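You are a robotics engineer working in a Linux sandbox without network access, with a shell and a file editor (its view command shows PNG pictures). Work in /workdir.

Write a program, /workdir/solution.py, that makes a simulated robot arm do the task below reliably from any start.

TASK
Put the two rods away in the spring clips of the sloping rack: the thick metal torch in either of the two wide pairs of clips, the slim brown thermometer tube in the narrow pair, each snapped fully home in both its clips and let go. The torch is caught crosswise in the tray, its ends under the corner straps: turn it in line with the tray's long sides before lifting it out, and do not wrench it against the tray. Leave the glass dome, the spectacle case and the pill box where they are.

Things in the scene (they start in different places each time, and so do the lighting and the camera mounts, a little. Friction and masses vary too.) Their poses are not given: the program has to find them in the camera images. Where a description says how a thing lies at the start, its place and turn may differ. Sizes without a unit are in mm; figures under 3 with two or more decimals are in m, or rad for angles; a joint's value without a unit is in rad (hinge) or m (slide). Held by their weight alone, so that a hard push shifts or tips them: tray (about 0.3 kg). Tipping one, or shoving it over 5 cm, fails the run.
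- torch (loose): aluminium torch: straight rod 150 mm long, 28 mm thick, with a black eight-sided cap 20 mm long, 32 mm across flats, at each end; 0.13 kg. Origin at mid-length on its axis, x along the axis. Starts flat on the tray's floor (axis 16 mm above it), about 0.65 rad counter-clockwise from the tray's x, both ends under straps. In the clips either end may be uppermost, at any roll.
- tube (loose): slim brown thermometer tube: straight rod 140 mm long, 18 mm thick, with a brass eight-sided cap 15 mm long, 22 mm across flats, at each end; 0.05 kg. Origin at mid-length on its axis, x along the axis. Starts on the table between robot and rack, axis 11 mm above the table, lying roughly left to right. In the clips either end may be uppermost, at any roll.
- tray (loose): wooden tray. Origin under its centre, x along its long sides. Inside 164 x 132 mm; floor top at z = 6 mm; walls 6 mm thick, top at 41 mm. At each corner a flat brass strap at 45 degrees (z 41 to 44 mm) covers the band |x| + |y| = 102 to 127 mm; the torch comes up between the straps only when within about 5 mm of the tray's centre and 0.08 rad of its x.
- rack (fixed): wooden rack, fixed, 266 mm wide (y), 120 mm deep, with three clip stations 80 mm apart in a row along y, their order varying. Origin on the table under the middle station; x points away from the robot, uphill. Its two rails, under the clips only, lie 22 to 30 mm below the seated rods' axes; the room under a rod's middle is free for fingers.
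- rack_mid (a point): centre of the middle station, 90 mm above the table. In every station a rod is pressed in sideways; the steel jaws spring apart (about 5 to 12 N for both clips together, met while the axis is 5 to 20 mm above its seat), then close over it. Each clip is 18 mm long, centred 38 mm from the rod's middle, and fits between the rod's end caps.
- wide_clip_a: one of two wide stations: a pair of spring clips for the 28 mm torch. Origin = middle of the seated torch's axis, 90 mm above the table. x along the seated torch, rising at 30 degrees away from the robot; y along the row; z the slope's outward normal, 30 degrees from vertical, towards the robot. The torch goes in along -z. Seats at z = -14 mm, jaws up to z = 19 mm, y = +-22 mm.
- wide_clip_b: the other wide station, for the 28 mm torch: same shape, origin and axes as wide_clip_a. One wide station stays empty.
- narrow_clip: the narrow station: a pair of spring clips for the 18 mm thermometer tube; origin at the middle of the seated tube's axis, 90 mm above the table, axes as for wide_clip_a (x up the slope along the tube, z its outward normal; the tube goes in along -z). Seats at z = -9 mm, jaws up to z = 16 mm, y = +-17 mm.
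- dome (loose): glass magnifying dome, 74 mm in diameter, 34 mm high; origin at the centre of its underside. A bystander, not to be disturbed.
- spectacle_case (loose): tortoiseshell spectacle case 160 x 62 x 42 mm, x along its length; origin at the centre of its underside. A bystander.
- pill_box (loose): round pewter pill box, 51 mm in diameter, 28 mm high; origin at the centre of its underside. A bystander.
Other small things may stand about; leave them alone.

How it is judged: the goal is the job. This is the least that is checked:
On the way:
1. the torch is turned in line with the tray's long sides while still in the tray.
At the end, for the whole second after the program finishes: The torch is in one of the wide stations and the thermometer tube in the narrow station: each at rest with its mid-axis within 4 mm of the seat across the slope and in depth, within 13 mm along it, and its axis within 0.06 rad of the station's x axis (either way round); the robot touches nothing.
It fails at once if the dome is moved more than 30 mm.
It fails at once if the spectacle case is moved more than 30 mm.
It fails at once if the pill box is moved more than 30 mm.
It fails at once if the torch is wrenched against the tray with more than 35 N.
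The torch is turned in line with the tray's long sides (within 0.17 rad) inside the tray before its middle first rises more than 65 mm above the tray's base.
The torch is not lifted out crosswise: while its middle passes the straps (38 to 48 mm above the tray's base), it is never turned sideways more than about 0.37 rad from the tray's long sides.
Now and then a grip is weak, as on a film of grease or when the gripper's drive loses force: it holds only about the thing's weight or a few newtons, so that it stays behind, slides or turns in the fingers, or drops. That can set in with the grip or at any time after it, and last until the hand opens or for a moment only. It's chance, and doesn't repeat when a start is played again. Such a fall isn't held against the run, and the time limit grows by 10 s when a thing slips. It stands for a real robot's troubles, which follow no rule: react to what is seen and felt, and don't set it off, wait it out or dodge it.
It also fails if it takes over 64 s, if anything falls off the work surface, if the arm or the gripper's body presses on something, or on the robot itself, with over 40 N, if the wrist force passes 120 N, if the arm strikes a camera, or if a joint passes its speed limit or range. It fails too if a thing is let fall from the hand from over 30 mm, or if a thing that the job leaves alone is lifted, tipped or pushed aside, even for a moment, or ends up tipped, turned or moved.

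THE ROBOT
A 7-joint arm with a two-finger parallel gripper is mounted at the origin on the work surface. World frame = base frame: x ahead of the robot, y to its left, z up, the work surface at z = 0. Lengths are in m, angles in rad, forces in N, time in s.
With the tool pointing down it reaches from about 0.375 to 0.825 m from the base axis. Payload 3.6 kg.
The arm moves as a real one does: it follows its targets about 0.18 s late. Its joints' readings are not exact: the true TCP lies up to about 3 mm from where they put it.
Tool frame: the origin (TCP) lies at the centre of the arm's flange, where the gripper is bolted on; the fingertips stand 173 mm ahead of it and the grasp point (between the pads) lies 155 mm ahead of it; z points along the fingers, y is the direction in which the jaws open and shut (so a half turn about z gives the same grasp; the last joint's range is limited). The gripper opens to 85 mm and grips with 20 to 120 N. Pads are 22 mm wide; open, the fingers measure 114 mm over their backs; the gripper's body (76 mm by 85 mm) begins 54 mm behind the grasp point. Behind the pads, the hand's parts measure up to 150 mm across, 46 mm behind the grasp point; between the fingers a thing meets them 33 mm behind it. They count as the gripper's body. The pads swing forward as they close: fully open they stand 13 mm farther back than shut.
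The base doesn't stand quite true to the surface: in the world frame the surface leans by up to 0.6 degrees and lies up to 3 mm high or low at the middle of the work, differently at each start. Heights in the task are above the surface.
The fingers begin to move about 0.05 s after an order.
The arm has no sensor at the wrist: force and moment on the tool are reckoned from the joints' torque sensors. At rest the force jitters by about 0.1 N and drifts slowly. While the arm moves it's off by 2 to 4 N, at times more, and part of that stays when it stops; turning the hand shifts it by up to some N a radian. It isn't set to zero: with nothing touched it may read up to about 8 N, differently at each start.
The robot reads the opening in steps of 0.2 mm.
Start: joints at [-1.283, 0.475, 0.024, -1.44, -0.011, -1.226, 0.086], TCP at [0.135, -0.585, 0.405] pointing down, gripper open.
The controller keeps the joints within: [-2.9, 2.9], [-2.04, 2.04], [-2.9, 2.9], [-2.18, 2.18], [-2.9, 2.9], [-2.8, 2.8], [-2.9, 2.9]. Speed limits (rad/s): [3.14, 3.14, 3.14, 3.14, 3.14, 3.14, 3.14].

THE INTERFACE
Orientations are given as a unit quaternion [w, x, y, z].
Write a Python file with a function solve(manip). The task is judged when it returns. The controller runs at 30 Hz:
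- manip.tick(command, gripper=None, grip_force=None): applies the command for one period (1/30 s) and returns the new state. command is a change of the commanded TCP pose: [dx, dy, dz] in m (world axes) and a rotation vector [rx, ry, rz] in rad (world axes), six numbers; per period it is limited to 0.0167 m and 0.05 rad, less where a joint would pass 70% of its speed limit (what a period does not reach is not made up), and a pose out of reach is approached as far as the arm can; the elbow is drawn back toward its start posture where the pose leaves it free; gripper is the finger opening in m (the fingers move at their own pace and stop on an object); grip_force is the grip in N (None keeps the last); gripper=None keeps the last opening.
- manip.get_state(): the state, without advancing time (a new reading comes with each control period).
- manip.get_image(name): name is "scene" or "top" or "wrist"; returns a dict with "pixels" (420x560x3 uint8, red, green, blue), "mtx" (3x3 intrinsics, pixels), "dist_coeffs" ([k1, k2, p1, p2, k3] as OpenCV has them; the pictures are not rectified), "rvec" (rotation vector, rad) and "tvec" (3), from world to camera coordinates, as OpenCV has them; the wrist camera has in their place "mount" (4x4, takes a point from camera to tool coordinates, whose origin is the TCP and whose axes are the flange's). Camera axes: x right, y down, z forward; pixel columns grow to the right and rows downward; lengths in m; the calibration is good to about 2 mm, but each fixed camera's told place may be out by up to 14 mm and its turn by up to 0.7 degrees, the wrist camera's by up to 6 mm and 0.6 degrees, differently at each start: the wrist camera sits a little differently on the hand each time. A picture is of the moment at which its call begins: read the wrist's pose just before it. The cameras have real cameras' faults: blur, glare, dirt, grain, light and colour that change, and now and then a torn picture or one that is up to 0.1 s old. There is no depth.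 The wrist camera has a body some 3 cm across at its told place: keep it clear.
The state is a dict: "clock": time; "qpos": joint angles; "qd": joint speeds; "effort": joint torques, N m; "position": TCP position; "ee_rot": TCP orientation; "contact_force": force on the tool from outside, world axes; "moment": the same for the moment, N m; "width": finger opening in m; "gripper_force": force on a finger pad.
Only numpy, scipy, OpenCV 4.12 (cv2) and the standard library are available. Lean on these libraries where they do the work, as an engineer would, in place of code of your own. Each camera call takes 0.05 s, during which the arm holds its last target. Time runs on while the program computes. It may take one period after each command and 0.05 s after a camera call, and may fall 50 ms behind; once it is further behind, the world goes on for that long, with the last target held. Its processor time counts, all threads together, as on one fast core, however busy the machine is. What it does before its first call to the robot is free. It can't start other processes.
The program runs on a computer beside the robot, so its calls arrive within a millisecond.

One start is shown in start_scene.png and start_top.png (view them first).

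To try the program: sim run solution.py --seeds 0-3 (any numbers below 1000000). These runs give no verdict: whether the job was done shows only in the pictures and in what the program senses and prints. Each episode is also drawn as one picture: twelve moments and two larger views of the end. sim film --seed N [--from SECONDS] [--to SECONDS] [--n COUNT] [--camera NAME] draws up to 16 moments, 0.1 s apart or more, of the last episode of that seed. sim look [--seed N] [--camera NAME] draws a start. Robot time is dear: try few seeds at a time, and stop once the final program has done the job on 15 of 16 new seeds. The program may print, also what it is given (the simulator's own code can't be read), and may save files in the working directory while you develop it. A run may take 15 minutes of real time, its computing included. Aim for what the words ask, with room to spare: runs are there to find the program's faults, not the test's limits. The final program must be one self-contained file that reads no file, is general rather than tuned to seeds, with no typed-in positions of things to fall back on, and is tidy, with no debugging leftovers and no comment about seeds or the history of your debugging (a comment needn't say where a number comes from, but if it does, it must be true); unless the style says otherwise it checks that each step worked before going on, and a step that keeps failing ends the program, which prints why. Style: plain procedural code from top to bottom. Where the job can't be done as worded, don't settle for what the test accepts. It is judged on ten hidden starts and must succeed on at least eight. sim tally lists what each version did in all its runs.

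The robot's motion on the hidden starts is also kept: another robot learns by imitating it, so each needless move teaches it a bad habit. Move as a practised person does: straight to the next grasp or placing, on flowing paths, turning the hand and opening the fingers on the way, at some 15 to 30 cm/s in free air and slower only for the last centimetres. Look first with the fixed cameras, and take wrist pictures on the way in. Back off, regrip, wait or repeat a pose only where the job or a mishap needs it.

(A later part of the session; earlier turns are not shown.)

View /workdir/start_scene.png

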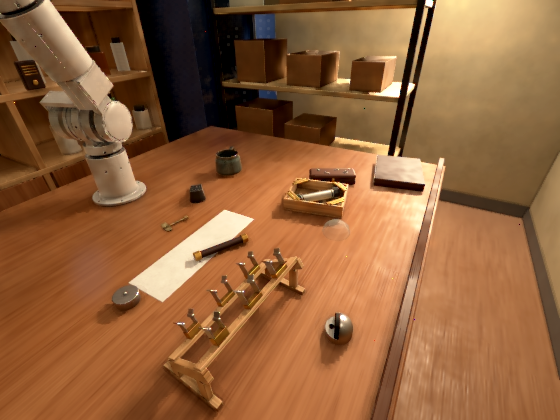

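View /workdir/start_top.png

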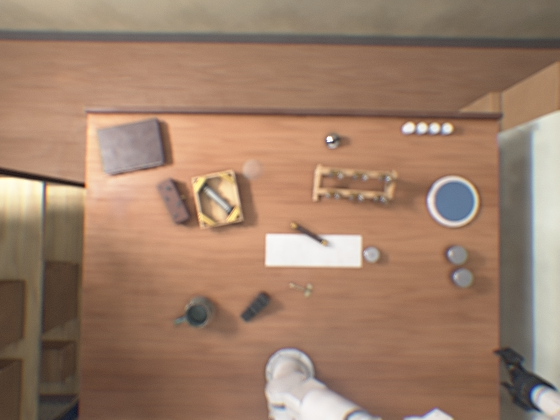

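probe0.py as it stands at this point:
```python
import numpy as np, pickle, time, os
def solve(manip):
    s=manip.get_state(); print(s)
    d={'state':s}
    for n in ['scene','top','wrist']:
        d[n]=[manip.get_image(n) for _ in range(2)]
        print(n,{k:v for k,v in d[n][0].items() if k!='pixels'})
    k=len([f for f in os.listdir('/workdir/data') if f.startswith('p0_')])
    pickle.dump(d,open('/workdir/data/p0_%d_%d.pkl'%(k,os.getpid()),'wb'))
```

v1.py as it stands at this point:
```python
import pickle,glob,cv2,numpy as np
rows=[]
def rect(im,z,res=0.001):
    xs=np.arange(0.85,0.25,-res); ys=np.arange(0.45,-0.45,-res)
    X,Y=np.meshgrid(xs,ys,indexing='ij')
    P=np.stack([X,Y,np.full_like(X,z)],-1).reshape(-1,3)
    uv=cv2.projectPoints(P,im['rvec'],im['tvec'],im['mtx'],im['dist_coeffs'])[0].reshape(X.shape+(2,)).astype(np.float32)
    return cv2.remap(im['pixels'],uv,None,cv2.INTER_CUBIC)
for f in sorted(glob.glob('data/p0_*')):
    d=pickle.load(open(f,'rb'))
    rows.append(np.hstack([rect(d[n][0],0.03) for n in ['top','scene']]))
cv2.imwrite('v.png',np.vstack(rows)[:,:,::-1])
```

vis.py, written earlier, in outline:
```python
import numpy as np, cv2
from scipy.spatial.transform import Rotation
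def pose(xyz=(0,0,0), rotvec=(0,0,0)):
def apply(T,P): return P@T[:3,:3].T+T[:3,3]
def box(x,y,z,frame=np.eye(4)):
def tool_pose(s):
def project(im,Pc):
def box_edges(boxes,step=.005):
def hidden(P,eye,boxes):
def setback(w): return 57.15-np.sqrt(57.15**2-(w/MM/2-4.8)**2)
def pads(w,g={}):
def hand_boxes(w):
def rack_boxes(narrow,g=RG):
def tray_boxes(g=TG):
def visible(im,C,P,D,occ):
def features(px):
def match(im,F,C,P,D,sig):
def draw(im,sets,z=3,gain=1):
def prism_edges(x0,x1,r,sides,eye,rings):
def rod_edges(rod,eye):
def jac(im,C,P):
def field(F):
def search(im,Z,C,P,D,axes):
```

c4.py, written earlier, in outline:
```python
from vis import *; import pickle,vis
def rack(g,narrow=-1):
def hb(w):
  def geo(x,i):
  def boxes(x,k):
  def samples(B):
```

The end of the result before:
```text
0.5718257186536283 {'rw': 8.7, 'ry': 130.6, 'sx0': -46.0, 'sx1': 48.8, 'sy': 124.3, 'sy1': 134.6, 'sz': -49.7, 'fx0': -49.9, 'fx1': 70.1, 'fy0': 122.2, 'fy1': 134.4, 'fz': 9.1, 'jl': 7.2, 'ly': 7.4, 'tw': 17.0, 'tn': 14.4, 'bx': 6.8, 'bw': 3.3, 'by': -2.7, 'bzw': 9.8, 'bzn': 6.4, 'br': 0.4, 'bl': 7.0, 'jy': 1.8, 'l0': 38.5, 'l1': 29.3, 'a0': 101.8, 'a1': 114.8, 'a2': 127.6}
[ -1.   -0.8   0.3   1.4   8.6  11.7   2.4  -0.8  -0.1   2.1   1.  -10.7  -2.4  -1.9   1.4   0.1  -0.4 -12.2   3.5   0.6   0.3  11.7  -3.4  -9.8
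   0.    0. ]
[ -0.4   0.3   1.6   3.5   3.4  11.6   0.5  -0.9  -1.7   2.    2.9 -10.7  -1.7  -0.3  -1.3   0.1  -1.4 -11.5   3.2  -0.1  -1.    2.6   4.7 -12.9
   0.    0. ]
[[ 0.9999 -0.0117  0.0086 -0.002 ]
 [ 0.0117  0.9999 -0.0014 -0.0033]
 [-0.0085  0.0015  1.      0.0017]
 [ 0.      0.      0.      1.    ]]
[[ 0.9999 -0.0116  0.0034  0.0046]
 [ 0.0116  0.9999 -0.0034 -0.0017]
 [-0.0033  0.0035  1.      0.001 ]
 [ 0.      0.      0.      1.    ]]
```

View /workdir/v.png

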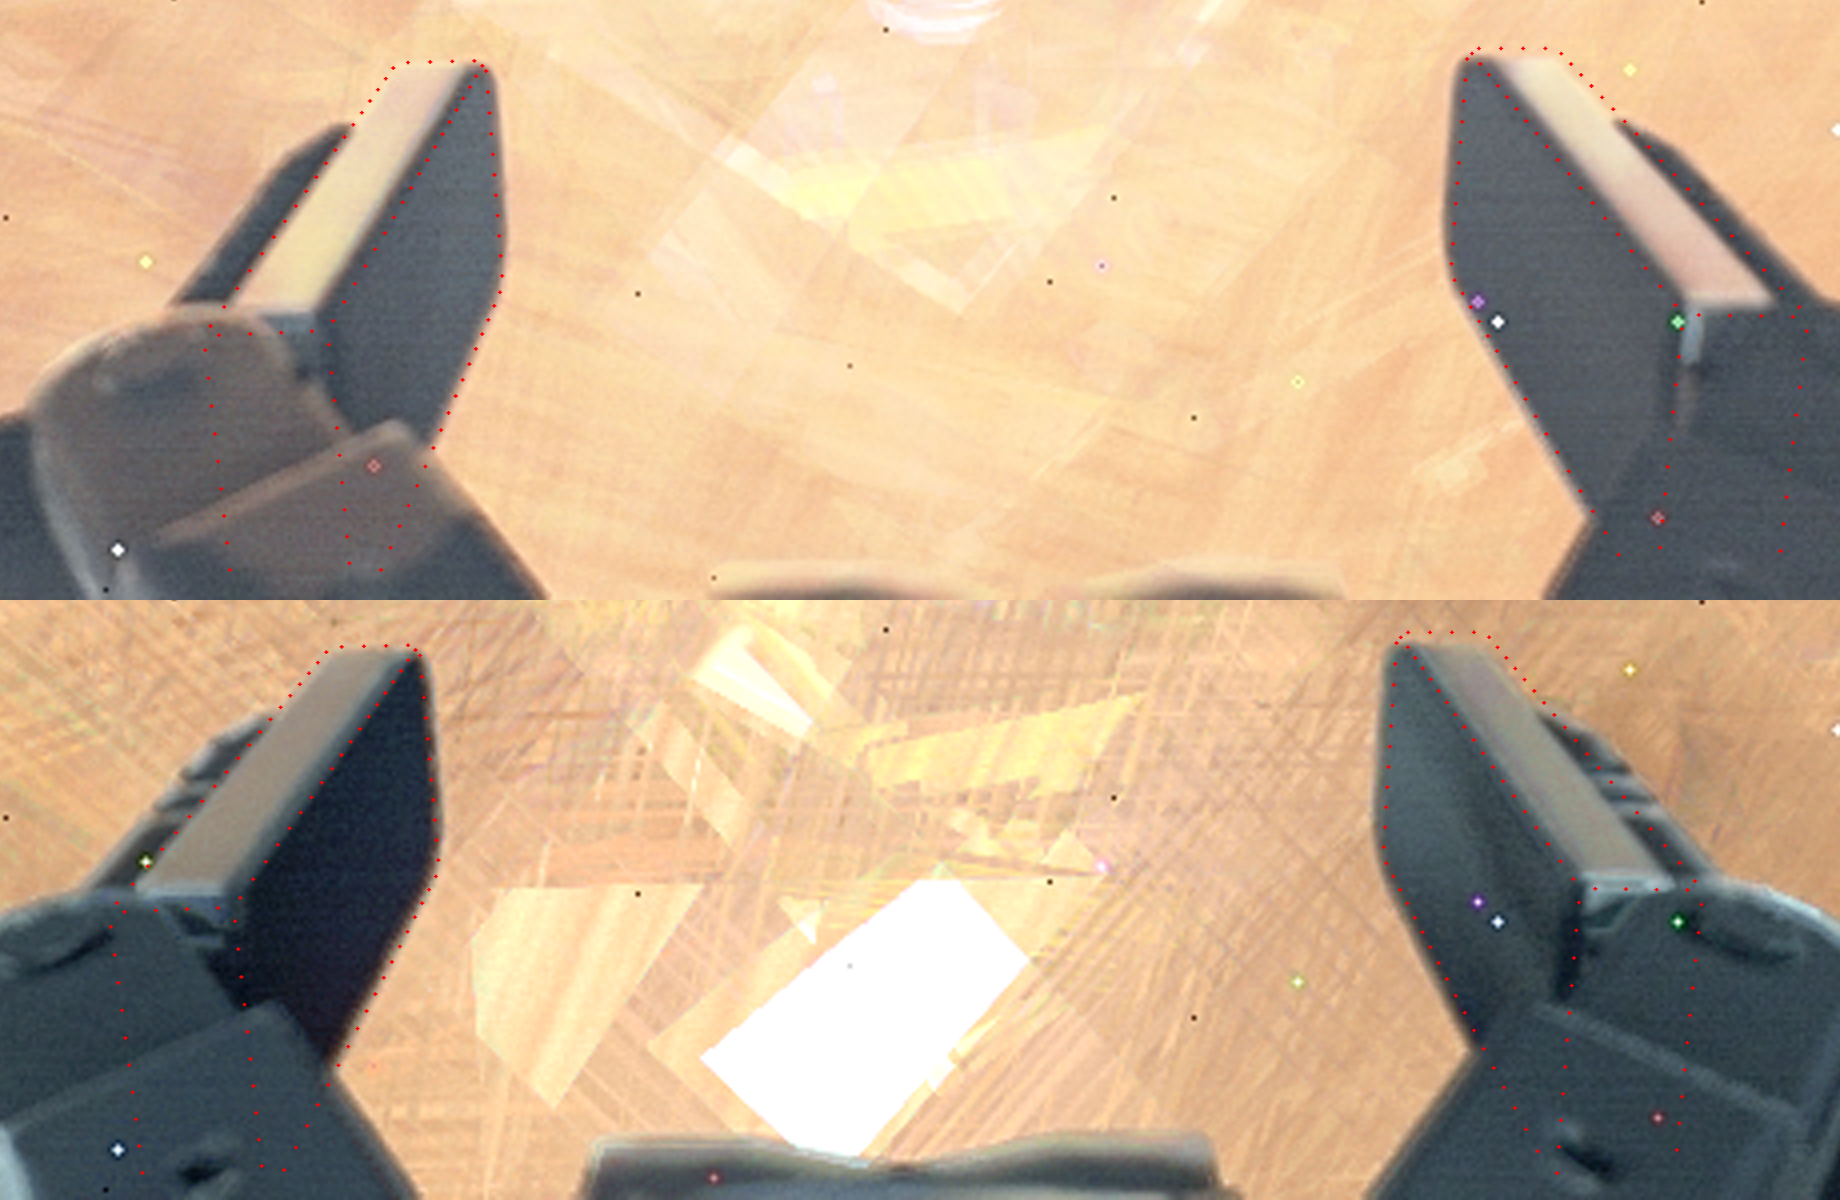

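```bash
cd /workdir; sed -i '/print(n,/d; s/; print(s)//' probe0.py; sim run probe0.py --seeds 2-17 | tail -3; cat > v1.py <<'E'
import pickle,glob,cv2,numpy as np
rows=[]
def rect(im,z,res=0.002):
    xs=np.arange(0.85,0.25,-res); ys=np.arange(0.5,-0.45,-res)
    X,Y=np.meshgrid(xs,ys,indexing='ij')
    P=np.stack([X,Y,np.full_like(X,z)],-1).reshape(-1,3)
    uv=cv2.projectPoints(P,im['rvec'],im['tvec'],im['mtx'],im['dist_coeffs'])[0].reshape(X.shape+(2,)).astype(np.float32)
    return cv2.remap(im['pixels'],uv,None,cv2.INTER_CUBIC)
fs=sorted(glob.glob('data/p0_*'),key=lambda f:int(f.split('_')[1])); print(fs)
for f in fs[2:]:
    d=pickle.load(open(f,'rb'))
    rows.append(rect(d['top'][0],0.03))
cv2.imwrite('v.png',np.vstack([np.hstack(rows[i:i+4]) for i in range(0,16,4)])[:,:,::-1])
E
python3 v1.py
```

View /workdir/v.png

```text
seed 17: ran (1.6 s)
  peaks (forces smoothed over 0.04 s; joint_speed as a share of its limit): {'wrist_N': 0.2, 'joint_speed': 0.0}
16 run
['data/p0_0_886.pkl', 'data/p0_1_887.pkl', 'data/p0_2_5300.pkl', 'data/p0_3_5299.pkl', 'data/p0_4_5301.pkl', 'data/p0_5_5303.pkl', 'data/p0_6_6590.pkl', 'data/p0_7_6593.pkl', 'data/p0_8_6596.pkl', 'data/p0_9_6599.pkl', 'data/p0_10_8034.pkl', 'data/p0_11_8037.pkl', 'data/p0_12_8039.pkl', 'data/p0_13_8043.pkl', 'data/p0_14_9331.pkl', 'data/p0_15_9325.pkl', 'data/p0_16_9328.pkl', 'data/p0_17_9335.pkl']
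```

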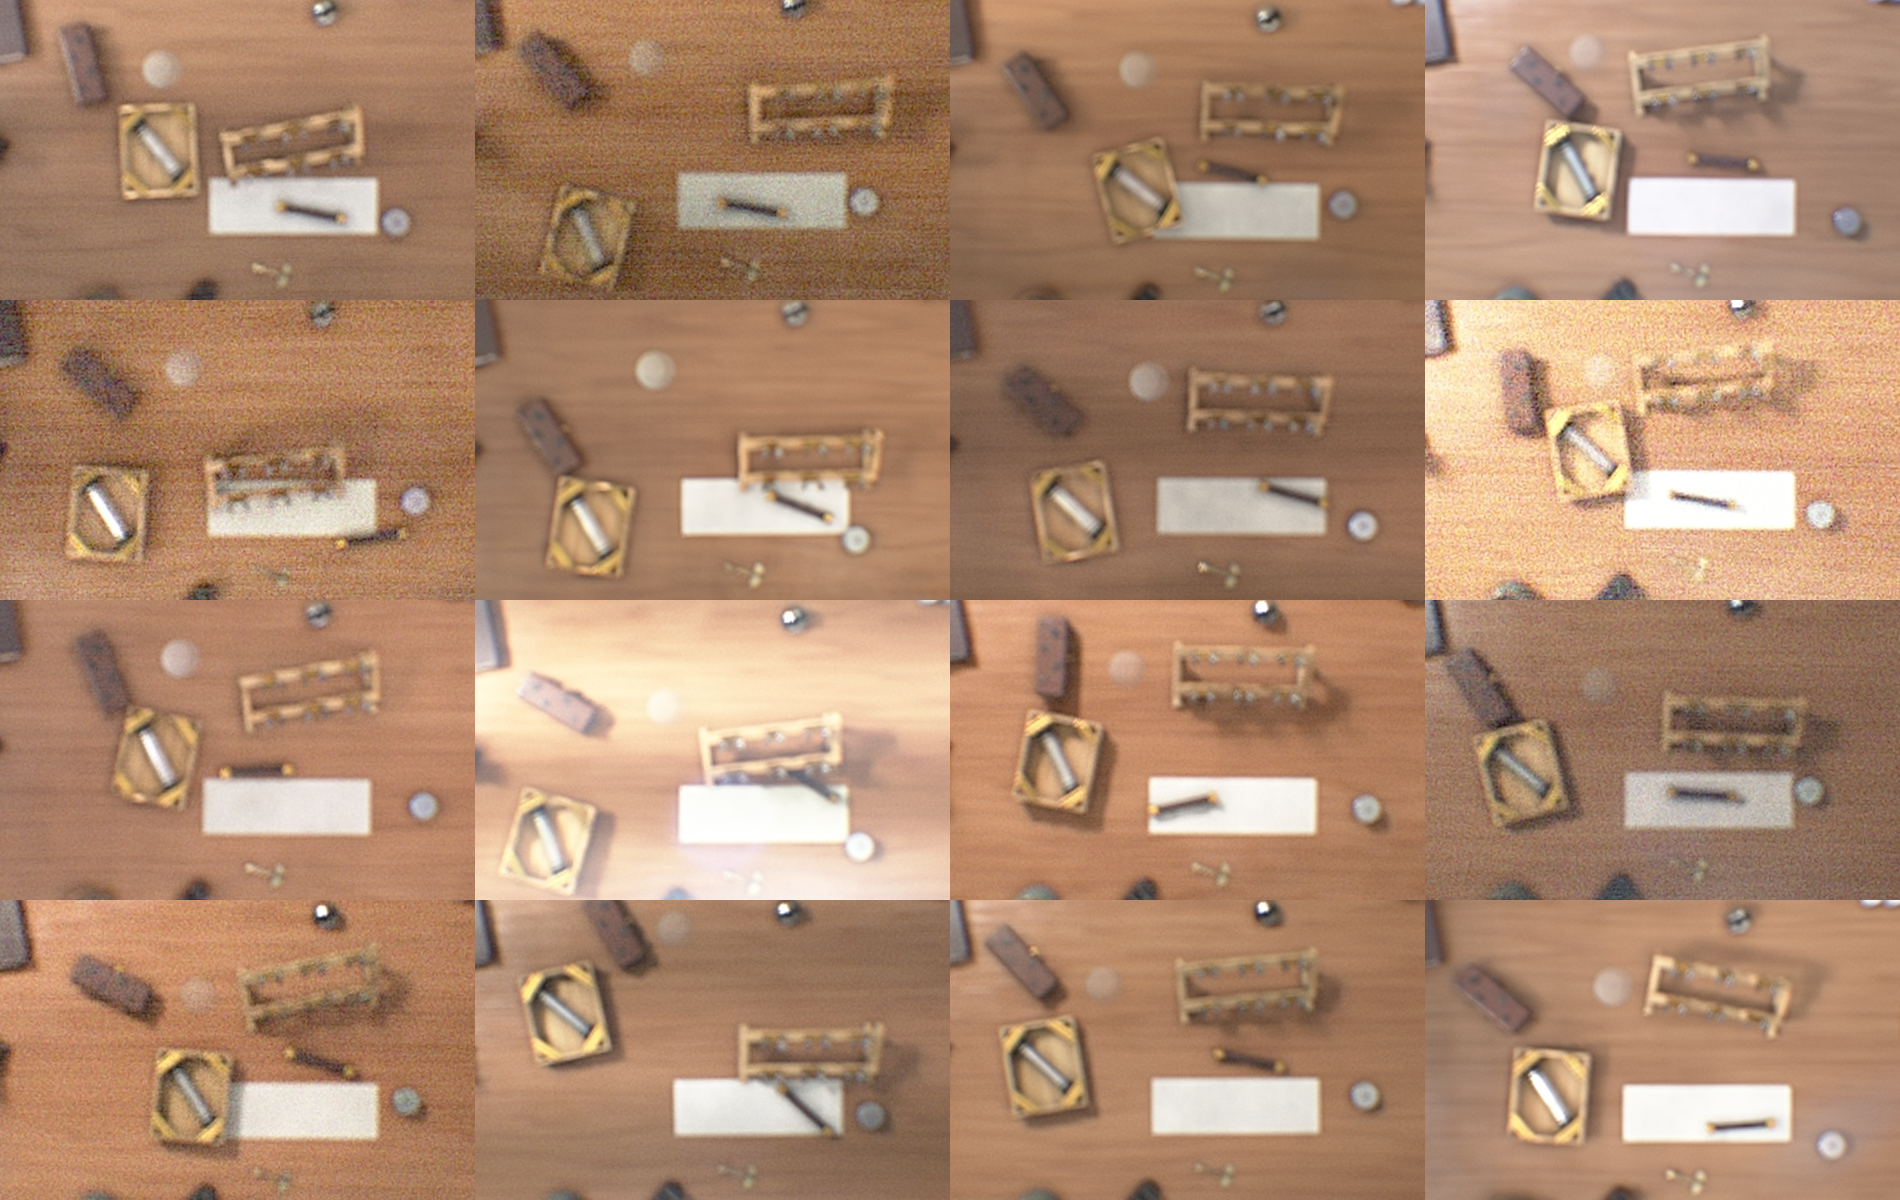

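```bash
cd /workdir; cat > det.py <<'E'
from vis import *; import c4,pickle,glob,time
RES=.004
WOOD,BRASS,STEEL,BLACK,ALU=(.25,.12),(.25,.35),(-.1,-.25),(-.6,-.25),(.4,-.27)
def rodp(rod,body,cap,F=np.eye(4)):
    r,c,h=rod['r']/MM,rod['cr']/MM,rod['half']/MM
    return [(box((-55,55),(-r,r),(-r,r),F),body)]+[(box((s*55,s*h),(-c,c),(-c,c),F),cap) for s in(-1,1)]
g=dict(c4.g0,rw=8.3,ry=130,sy=123,sy1=133,by=-2.5,br=.4)
RB=c4.rack(g,9); RP=[(b,WOOD) for b in RB[:6]]+[(b,BRASS if i%7==0 else STEEL) for i,b in enumerate(RB[6:])]
TB=tray_boxes(g); TP=[(TB[0],(0.1,.12))]+rodp(TORCH,ALU,BLACK,pose((0,0,.022),(0,0,.65)))+[(b,WOOD if i%6<2 else BRASS) for i,b in enumerate(TB[1:])]
UP=rodp(TUBE,BLACK,BRASS)
CORN=np.array([[x,y,z] for x in(-1,1) for y in(-1,1) for z in(-1,1)],float)
def band(a): return cv2.GaussianBlur(a,(0,0),.8)-cv2.GaussianBlur(a,(0,0),4)
def template(parts):
    n=int(max(np.linalg.norm(apply(b,CORN)[:,:2],axis=1).max() for b,_ in parts)/RES)+4; a=np.zeros((8*n+4,8*n+4,2),np.float32)
    for b,c in parts: cv2.fillConvexPoly(a,cv2.convexHull(np.int32(np.round((apply(b,CORN)[:,:2]/RES*4+4*n+1.5)*16))),c,8,4)
    return band(cv2.GaussianBlur(cv2.resize(a,(2*n+1,2*n+1),interpolation=cv2.INTER_AREA),(0,0),.7))
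def plan(im,z):
    X,Y=np.meshgrid(np.arange(.2,.92,RES),np.arange(-.55,.55,RES)); P=np.dstack([X,Y,X*0+z])
    uv=project(im,apply(pose(im['tvec'],im['rvec']),P)).astype(np.float32)
    a=cv2.remap(im['pixels'],uv,None,cv2.INTER_LINEAR).astype(np.float32)+10; m=a.mean(2)
    f=np.dstack([np.log(m),(a[...,1]-a[...,2])/m])
    return P,band(f)
def find(im,parts,z,angles,w=2.):
    P,f=plan(im,z); t=template(parts); n=len(t)//2; f=f*np.float32([1,w]); t=t*np.float32([1,w])
    f=np.tanh(f/.15)
    best=np.full(f.shape[:2],-1.,np.float32); arg=best*0
    for a in angles:
        r=cv2.warpAffine(t,cv2.getRotationMatrix2D((n,n),-np.degrees(a),1),t.shape[:2]); r/=np.abs(r).sum()
        s=sum(cv2.filter2D(f[...,k],-1,r[...,k],borderType=cv2.BORDER_CONSTANT) for k in(0,1)); arg[s>best]=a; best=np.maximum(s,best)
    out=[]
    for _ in range(2):
        i=np.unravel_index(best.argmax(),best.shape); out.append((P[i][0],P[i][1],arg[i],best[i])); cv2.circle(best,i[::-1],15,-1,-1)
    return out
if __name__=='__main__':
  cv2.setNumThreads(1); np.set_printoptions(suppress=True,linewidth=170,precision=3)
  fs=sorted(glob.glob('data/p0_*'),key=lambda f:int(f.split('_')[1])); rows=[]
  for k,f in enumerate(fs):
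    im=pickle.load(open(f,'rb'))['top'][0]; t0=time.process_time()
    r=find(im,RP,.06,np.arange(-.6,.61,.06)); t=find(im,TP,.035,np.arange(-1.57,1.57,.09)); u=find(im,UP,.011,np.arange(0,3.14,.1))
    R=pose((*r[0][:2],0),(0,0,r[0][2])); rel=apply(inv(R),np.array([*u[0][:2],0]))
    print(k,*[np.r_[a[0],a[1][3]] for a in(r,t,u)],(rel[:2]*1e3).round(),round(u[0][2]-r[0][2],2),round(time.process_time()-t0,2))
    C=pose(im['tvec'],im['rvec']); rows.append(draw(im,[(C@pose((*a[0][:2],z),(0,0,a[0][2])),np.vstack([apply(b,CORN) for b,_ in p[:6]]),(0,0,255)) for a,p,z in((r,RP,0),(t,TP,0),(u,UP,.011))],1)[120:310,140:440])
  cv2.imwrite('v.png',np.vstack([np.hstack(rows[i:i+6]) for i in range(0,18,6)]))
E
python3 det.py
```

View /workdir/v.png

```text
0 [ 0.64  -0.242 -0.12   0.217  0.149] [ 0.408  0.306 -0.31   0.382  0.154] [ 0.52  -0.074  0.7    0.419  0.269] [-139.  152.] 0.82 0.64
1 [ 0.668 -0.018 -0.     0.228  0.17 ] [0.544 0.202 0.23  0.427 0.157] [ 0.504 -0.21   1.2    0.428  0.304] [-164. -192.] 1.2 0.53
2 [ 0.548 -0.086  0.18   0.367  0.248] [0.552 0.182 0.05  0.45  0.163] [ 0.424 -0.122  1.4    0.441  0.32 ] [-128.  -13.] 1.22 0.53
3 [ 0.624 -0.19   0.06   0.224  0.173] [ 0.376  0.274 -0.22   0.389  0.165] [ 0.432 -0.054  1.4    0.462  0.289] [-183.  147.] 1.34 0.54
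4 [ 0.62  -0.138 -0.06   0.262  0.203] [0.472 0.122 0.23  0.428 0.167] [ 0.504 -0.066  1.3    0.425  0.302] [-120.   65.] 1.36 0.55
5 [ 0.692 -0.05   0.12   0.268  0.183] [ 0.512  0.194 -0.13   0.461  0.165] [ 0.528 -0.098  1.5    0.411  0.375] [-169.  -28.] 1.38 0.54
6 [ 0.492 -0.05   0.12   0.25   0.158] [ 0.424  0.286 -0.13   0.411  0.153] [ 0.372 -0.25   1.8    0.454  0.305] [-143. -184.] 1.68 0.55
7 [ 0.52  -0.166 -0.     0.324  0.191] [ 0.396  0.27  -0.13   0.467  0.156] [ 0.436 -0.15   1.2    0.435  0.283] [-84.  16.] 1.2 0.56
8 [ 0.64  -0.114 -0.06   0.3    0.171] [0.432 0.25  0.14  0.429 0.139] [ 0.46  -0.19   1.3    0.445  0.326] [-175.  -87.] 1.36 0.57
9 [ 0.692 -0.054  0.06   0.177  0.15 ] [0.552 0.174 0.14  0.403 0.186] [ 0.448 -0.054  1.4    0.402  0.358] [-244.   15.] 1.34 0.58
10 [ 0.66  -0.122  0.18   0.315  0.197] [ 0.536  0.186 -0.22   0.483  0.181] [ 0.508 -0.014  1.6    0.494  0.306] [-130.  133.] 1.42 0.59
11 [ 0.544 -0.09   0.12   0.247  0.206] [ 0.372  0.35  -0.31   0.348  0.139] [ 0.484 -0.174  1.     0.356  0.354] [-70. -76.] 0.88 0.56
12 [ 0.692 -0.082 -0.     0.175  0.145] [ 0.532  0.286 -0.22   0.403  0.187] [0.436 0.034 1.8   0.395 0.364] [-256.  116.] 1.8 0.58
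13 [ 0.596 -0.11  -0.06   0.358  0.228] [0.508 0.31  0.23  0.466 0.171] [ 0.46  -0.054  1.5    0.484  0.41 ] [-139.   48.] 1.56 0.57
14 [ 0.672 -0.122  0.24   0.153  0.125] [ 0.46   0.118 -0.13   0.436  0.168] [ 0.528 -0.142  1.3    0.481  0.364] [-145.   15.] 1.06 0.58
15 [ 0.536 -0.166 -0.     0.341  0.231] [0.628 0.322 0.23  0.487 0.168] [ 0.432 -0.162  0.8    0.448  0.407] [-104.    4.] 0.8 0.57
16 [ 0.672 -0.094  0.06   0.2    0.165] [0.52  0.314 0.14  0.441 0.168] [ 0.528 -0.102  1.4    0.462  0.352] [-144.    1.] 1.34 0.57
17 [ 0.656 -0.082 -0.18   0.266  0.161] [ 0.46   0.254 -0.13   0.503  0.161] [ 0.396 -0.134  1.6    0.417  0.327] [-246.  -98.] 1.78 0.55
```

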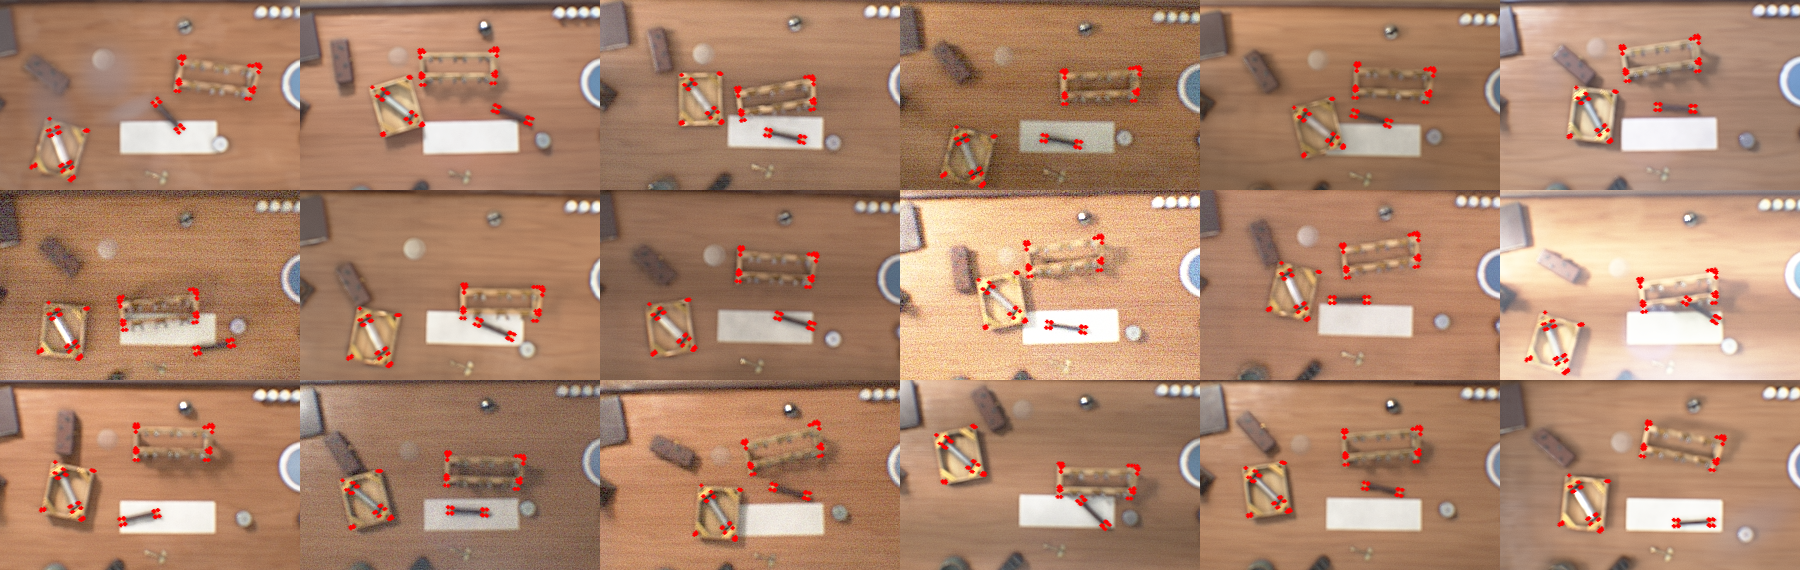

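```bash
cd /workdir; mkdir -p looks; time (for s in $(seq 100 159); do f=$(sim look --seed $s --camera top | awk '{print $2}'); cp $f looks/$s.png; done); ls looks | wc -l
cat > d2.py <<'E'
from det import *
fs=sorted(glob.glob('data/p0_*'),key=lambda f:int(f.split('_')[1])); ims=[pickle.load(open(f,'rb'))['top'][0] for f in fs]
out=[]
for parts,z,A in((RP,.06,np.arange(-.6,.61,.02)),(TP,.035,np.arange(-.6,.6,.03)),(UP,.011,np.arange(0,3.14,.05))):
    t=template(parts); n=len(t)//2; acc=[]
    for im in ims:
        x,y,a,_=find(im,parts,z,A)[0]; P,f=plan(im,z); c=((x-.2)/RES,(y+.55)/RES); M=cv2.getRotationMatrix2D(c,np.degrees(a),1); M[:,2]+=n-np.array(c)
        acc.append(cv2.warpAffine(f,M,t.shape[:2]))
    m=np.mean(acc,0); sd=np.std(acc,0)
    out.append(np.hstack([cv2.resize(np.clip(128+400*v,0,255).astype(np.uint8),(300,300),interpolation=0) for v in(t[...,0],m[...,0],sd[...,0],2*t[...,1],2*m[...,1],2*sd[...,1])]))
cv2.imwrite('v.png',np.vstack(out))
E
python3 d2.py
```

View /workdir/v.png

```text
60

real	6m11.124s
user	0m3.466s
sys	0m1.358s
```

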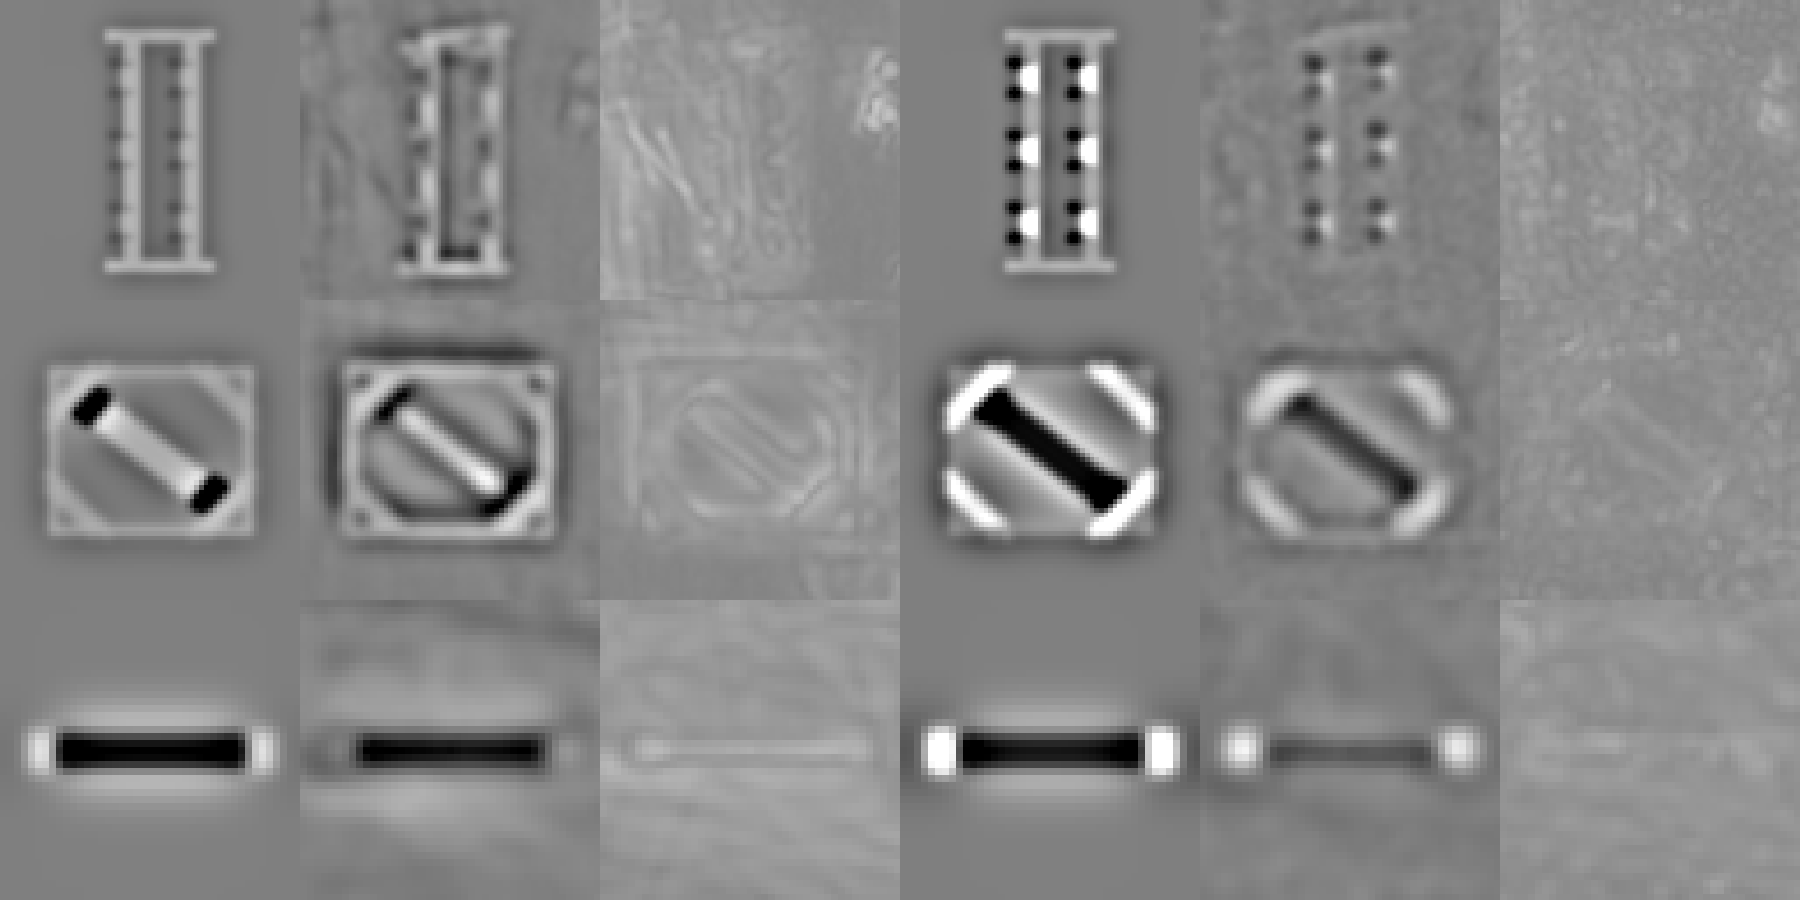

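```bash
cd /workdir; cat > d3.py <<'E'
from det import *
import det,sys
cv2.setNumThreads(1); np.set_printoptions(suppress=True,linewidth=170,precision=3)
fs=sorted(glob.glob('data/p0_*'),key=lambda f:int(f.split('_')[1])); ims=[pickle.load(open(f,'rb'))['top'][0] for f in fs]
base=dict(ims[0],rvec=np.mean([i['rvec'] for i in ims],0),tvec=np.mean([i['tvec'] for i in ims],0))
ims+=[dict(base,pixels=cv2.imread('looks/%d.png'%s)[:,:,::-1].copy()) for s in range(100,160)]
WOOD,SEAT,BRASS,STEEL,BLACK,ALU=(.3,.06),(.05,.15),(.2,.25),(-.15,-.15),(-.5,-.1),(.4,-.15)
RP=[(b,WOOD) for b in RB[:6]]+[(b,SEAT if i%7==0 else STEEL) for i,b in enumerate(RB[6:])]
TP=[(TB[0],(0.,.06))]+rodp(TORCH,ALU,BLACK,pose((0,0,.022),(0,0,.65)))+[(b,WOOD if i%6<2 else BRASS) for i,b in enumerate(TB[1:])]
UP=rodp(TUBE,BLACK,(0.05,.3))
def find(im,parts,z,angles,w=3.,sat=.2,eps=.3):
    X,Y=np.meshgrid(np.arange(.2,.92,RES),np.arange(-.55,.55,RES)); P=np.dstack([X,Y,X*0+z])
    uv=project(im,apply(pose(im['tvec'],im['rvec']),P)).astype(np.float32)
    a=cv2.remap(cv2.GaussianBlur(im['pixels'],(0,0),.7),uv,None,cv2.INTER_LINEAR).astype(np.float32)+10; m=a.mean(2)
    f=np.uint8(np.clip(np.dstack([np.log(m)*80-200,(a[...,1]-a[...,2])/m*80*w+60,m*0]),0,255))
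    f=np.tanh((f.astype(np.float32)-cv2.medianBlur(f,15))[...,:2]/80/sat)
    t=template(parts)*np.float32([1,w]); n=len(t)//2
    best=np.full(f.shape[:2],-1.,np.float32); arg=best*0; e=(f*f).sum(2)
    for a in angles:
        r=cv2.warpAffine(t,cv2.getRotationMatrix2D((n,n),-np.degrees(a),1),t.shape[:2]); r/=np.abs(r).sum()
        s=sum(cv2.filter2D(f[...,k],-1,r[...,k],borderType=cv2.BORDER_CONSTANT) for k in(0,1))
        if eps: s=s/np.sqrt(cv2.filter2D(e,-1,np.abs(r).sum(2))+eps**2)
        arg[s>best]=a; best=np.maximum(s,best)
    out=[]
    for _ in range(2):
        i=np.unravel_index(best.argmax(),best.shape); out.append((P[i][0],P[i][1],arg[i],best[i])); cv2.circle(best,i[::-1],12,-1,-1)
    return out
if __name__=='__main__':
  for kw in(dict(eps=0),dict(),dict(w=2),dict(sat=.4),dict(sat=.4,eps=0),dict(sat=.4,eps=.15,w=2)):
    o=np.array([[find(im,RP,.06,np.arange(-.6,.61,.06),**kw),find(im,UP,.011,np.arange(0,3.14,.13),**kw)] for im in ims])
    ratio=o[:,:,0,3]/o[:,:,1,3]; print(kw,np.sort(ratio,0)[:5].T,np.median(ratio,0),ratio.argmin(0),flush=True)
E
python3 d3.py
```

```text
{'eps': 0} [[1.088 1.201 1.23  1.23  1.272]
 [1.008 1.024 1.029 1.032 1.041]] [1.497 1.246] [55 76]
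{} [[1.12  1.156 1.161 1.162 1.182]
 [1.002 1.004 1.013 1.03  1.036]] [1.34 1.22] [55 73]
{'w': 2} [[1.055 1.056 1.096 1.099 1.17 ]
 [1.002 1.002 1.008 1.014 1.017]] [1.344 1.15 ] [60 38]
{'sat': 0.4} [[1.086 1.159 1.184 1.185 1.199]
 [1.    1.007 1.011 1.018 1.019]] [1.363 1.258] [55 39]
{'sat': 0.4, 'eps': 0} [[1.01  1.035 1.14  1.199 1.203]
 [1.011 1.02  1.022 1.024 1.025]] [1.489 1.308] [41 76]
{'sat': 0.4, 'eps': 0.15, 'w': 2} [[1.052 1.059 1.083 1.084 1.168]
 [1.002 1.004 1.005 1.013 1.018]] [1.329 1.154] [55 73]
```

```bash
cd /workdir; cat > d4.py <<'E'
from d3 import *
rows=[];rels=[]
for k,im in enumerate(ims):
    r=find(im,RP,.06,np.arange(-.6,.61,.04),eps=0,sat=.25);u=find(im,UP,.011,np.arange(0,3.14,.1),eps=0,sat=.25)
    R=pose((*r[0][:2],0),(0,0,r[0][2])); rel=apply(inv(R),np.array([*u[0][:2],0])); rels.append([k,*(rel[:2]*1e3).round(),u[0][2]-r[0][2],*r[0][:3],*u[0][:3]])
    C=pose(im['tvec'],im['rvec']); a=draw(im,[(C@pose((*a[:2],z),(0,0,a[2])),np.vstack([apply(b,CORN) for b,_ in p[:6]]),c) for a,p,z,c in((r[0],RP,0,(255,0,0)),(u[1],UP,.011,(0,255,0)),(u[0],UP,.011,(0,0,255)))],1)[125:295,160:410].copy()
    cv2.putText(a,'%d %.2f'%(k,u[0][3]/u[1][3]),(2,14),0,.5,(0,0,0),1); rows.append((u[0][3]/u[1][3],a))
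rows=[a for _,a in sorted(rows,key=lambda r:r[0])]
cv2.imwrite('v.png',np.vstack([np.hstack(rows[i:i+7]) for i in range(0,35,7)]))
rels=np.array(rels); print(rels[np.argsort(-rels[:,1])][:25]); print(rels.min(0),rels.max(0))
E
python3 d4.py
```

View /workdir/v.png

```text
[[  43.      26.     317.       0.12     0.528    0.002   -0.12     0.592    0.314    0.   ]
 [  47.      21.       6.       1.58     0.528   -0.222    0.12     0.548   -0.214    1.7  ]
 [  63.     -16.     636.      -0.       0.552   -0.234    0.       0.536    0.402    0.   ]
 [  76.     -50.     409.       0.26     0.592   -0.05    -0.16     0.608    0.362    0.1  ]
 [  26.     -54.     234.       2.06     0.508   -0.202   -0.16     0.492    0.038    1.9  ]
 [  34.     -58.     450.       0.24     0.56    -0.102   -0.04     0.52     0.35     0.2  ]
 [  38.     -63.     382.       0.94     0.6     -0.182   -0.04     0.552    0.202    0.9  ]
 [  71.     -81.      26.       1.88     0.644   -0.082    0.12     0.56    -0.066    2.   ]
 [   7.     -84.      16.       1.2      0.52    -0.166    0.       0.436   -0.15     1.2  ]
 [  74.     -92.     -91.       0.94     0.56    -0.166    0.16     0.484   -0.27     1.1  ]
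 [  42.     -92.     -76.       1.4      0.62    -0.166    0.       0.528   -0.242    1.4  ]
 [  75.     -93.     153.       1.24     0.652   -0.162    0.16     0.536   -0.026    1.4  ]
 [  56.     -94.     275.       1.92     0.56    -0.226   -0.12     0.5      0.058    1.8  ]
 [  21.     -96.     -32.       1.96     0.572   -0.146   -0.16     0.472   -0.162    1.8  ]
 [  20.    -100.     -91.       0.86     0.6     -0.094    0.24     0.524   -0.206    1.1  ]
 [  23.    -100.     -44.       1.3      0.62    -0.182    0.       0.52    -0.226    1.3  ]
 [  36.    -101.      36.       1.52     0.632   -0.146    0.08     0.528   -0.118    1.6  ]
 [  54.    -101.     184.       1.56     0.576   -0.202    0.04     0.468   -0.022    1.6  ]
 [  44.    -104.     -52.       1.38     0.632   -0.202   -0.08     0.524   -0.246    1.3  ]
 [  15.    -104.       4.       0.8      0.536   -0.166    0.       0.432   -0.162    0.8  ]
 [  11.    -108.     450.       0.42     0.54    -0.09     0.08     0.396    0.35     0.5  ]
 [  52.    -108.      -9.       1.76     0.528   -0.182   -0.16     0.42    -0.174    1.6  ]
 [  51.    -112.      -4.       1.3      0.604   -0.198    0.       0.492   -0.202    1.3  ]
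 [  31.    -114.     -75.       1.72     0.508   -0.082    0.08     0.4     -0.166    1.8  ]
 [  28.    -115.     118.       1.72     0.648   -0.166    0.08     0.524   -0.058    1.8  ]]
[   0.    -301.    -192.      -0.       0.492   -0.27    -0.2      0.36    -0.27     0.   ] [ 77.     26.    636.      2.96    0.72    0.002   0.24    0.608   0.406   3.   ]
```

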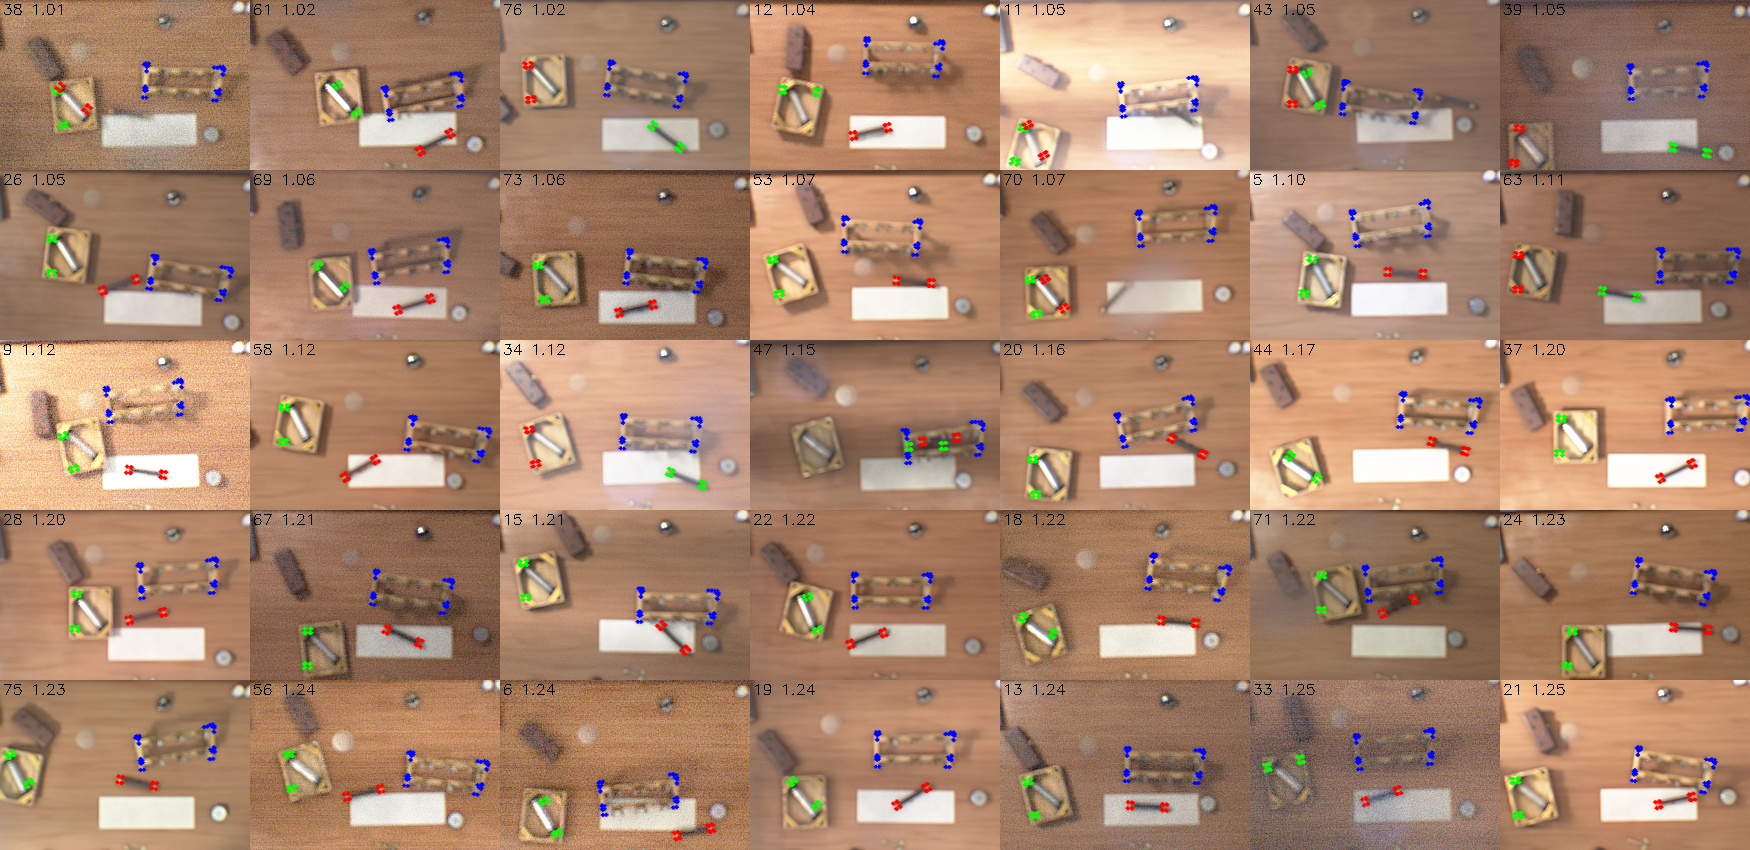

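```bash
cd /workdir; for s in 129 125 153; do f=$(sim look --seed $s --camera scene | awk '{print $2}'); cp $f looks/s$s.png; done; python3 -c "
import cv2,numpy as np
cv2.imwrite('v.png',np.vstack([np.hstack([cv2.resize(cv2.imread('looks/%d.png'%s)[130:300,200:430],(812,600),interpolation=2),cv2.resize(cv2.imread('looks/s%d.png'%s)[170:420,40:380],(816,600),interpolation=2)]) for s in (129,125,153)]))"
```

View /workdir/v.png

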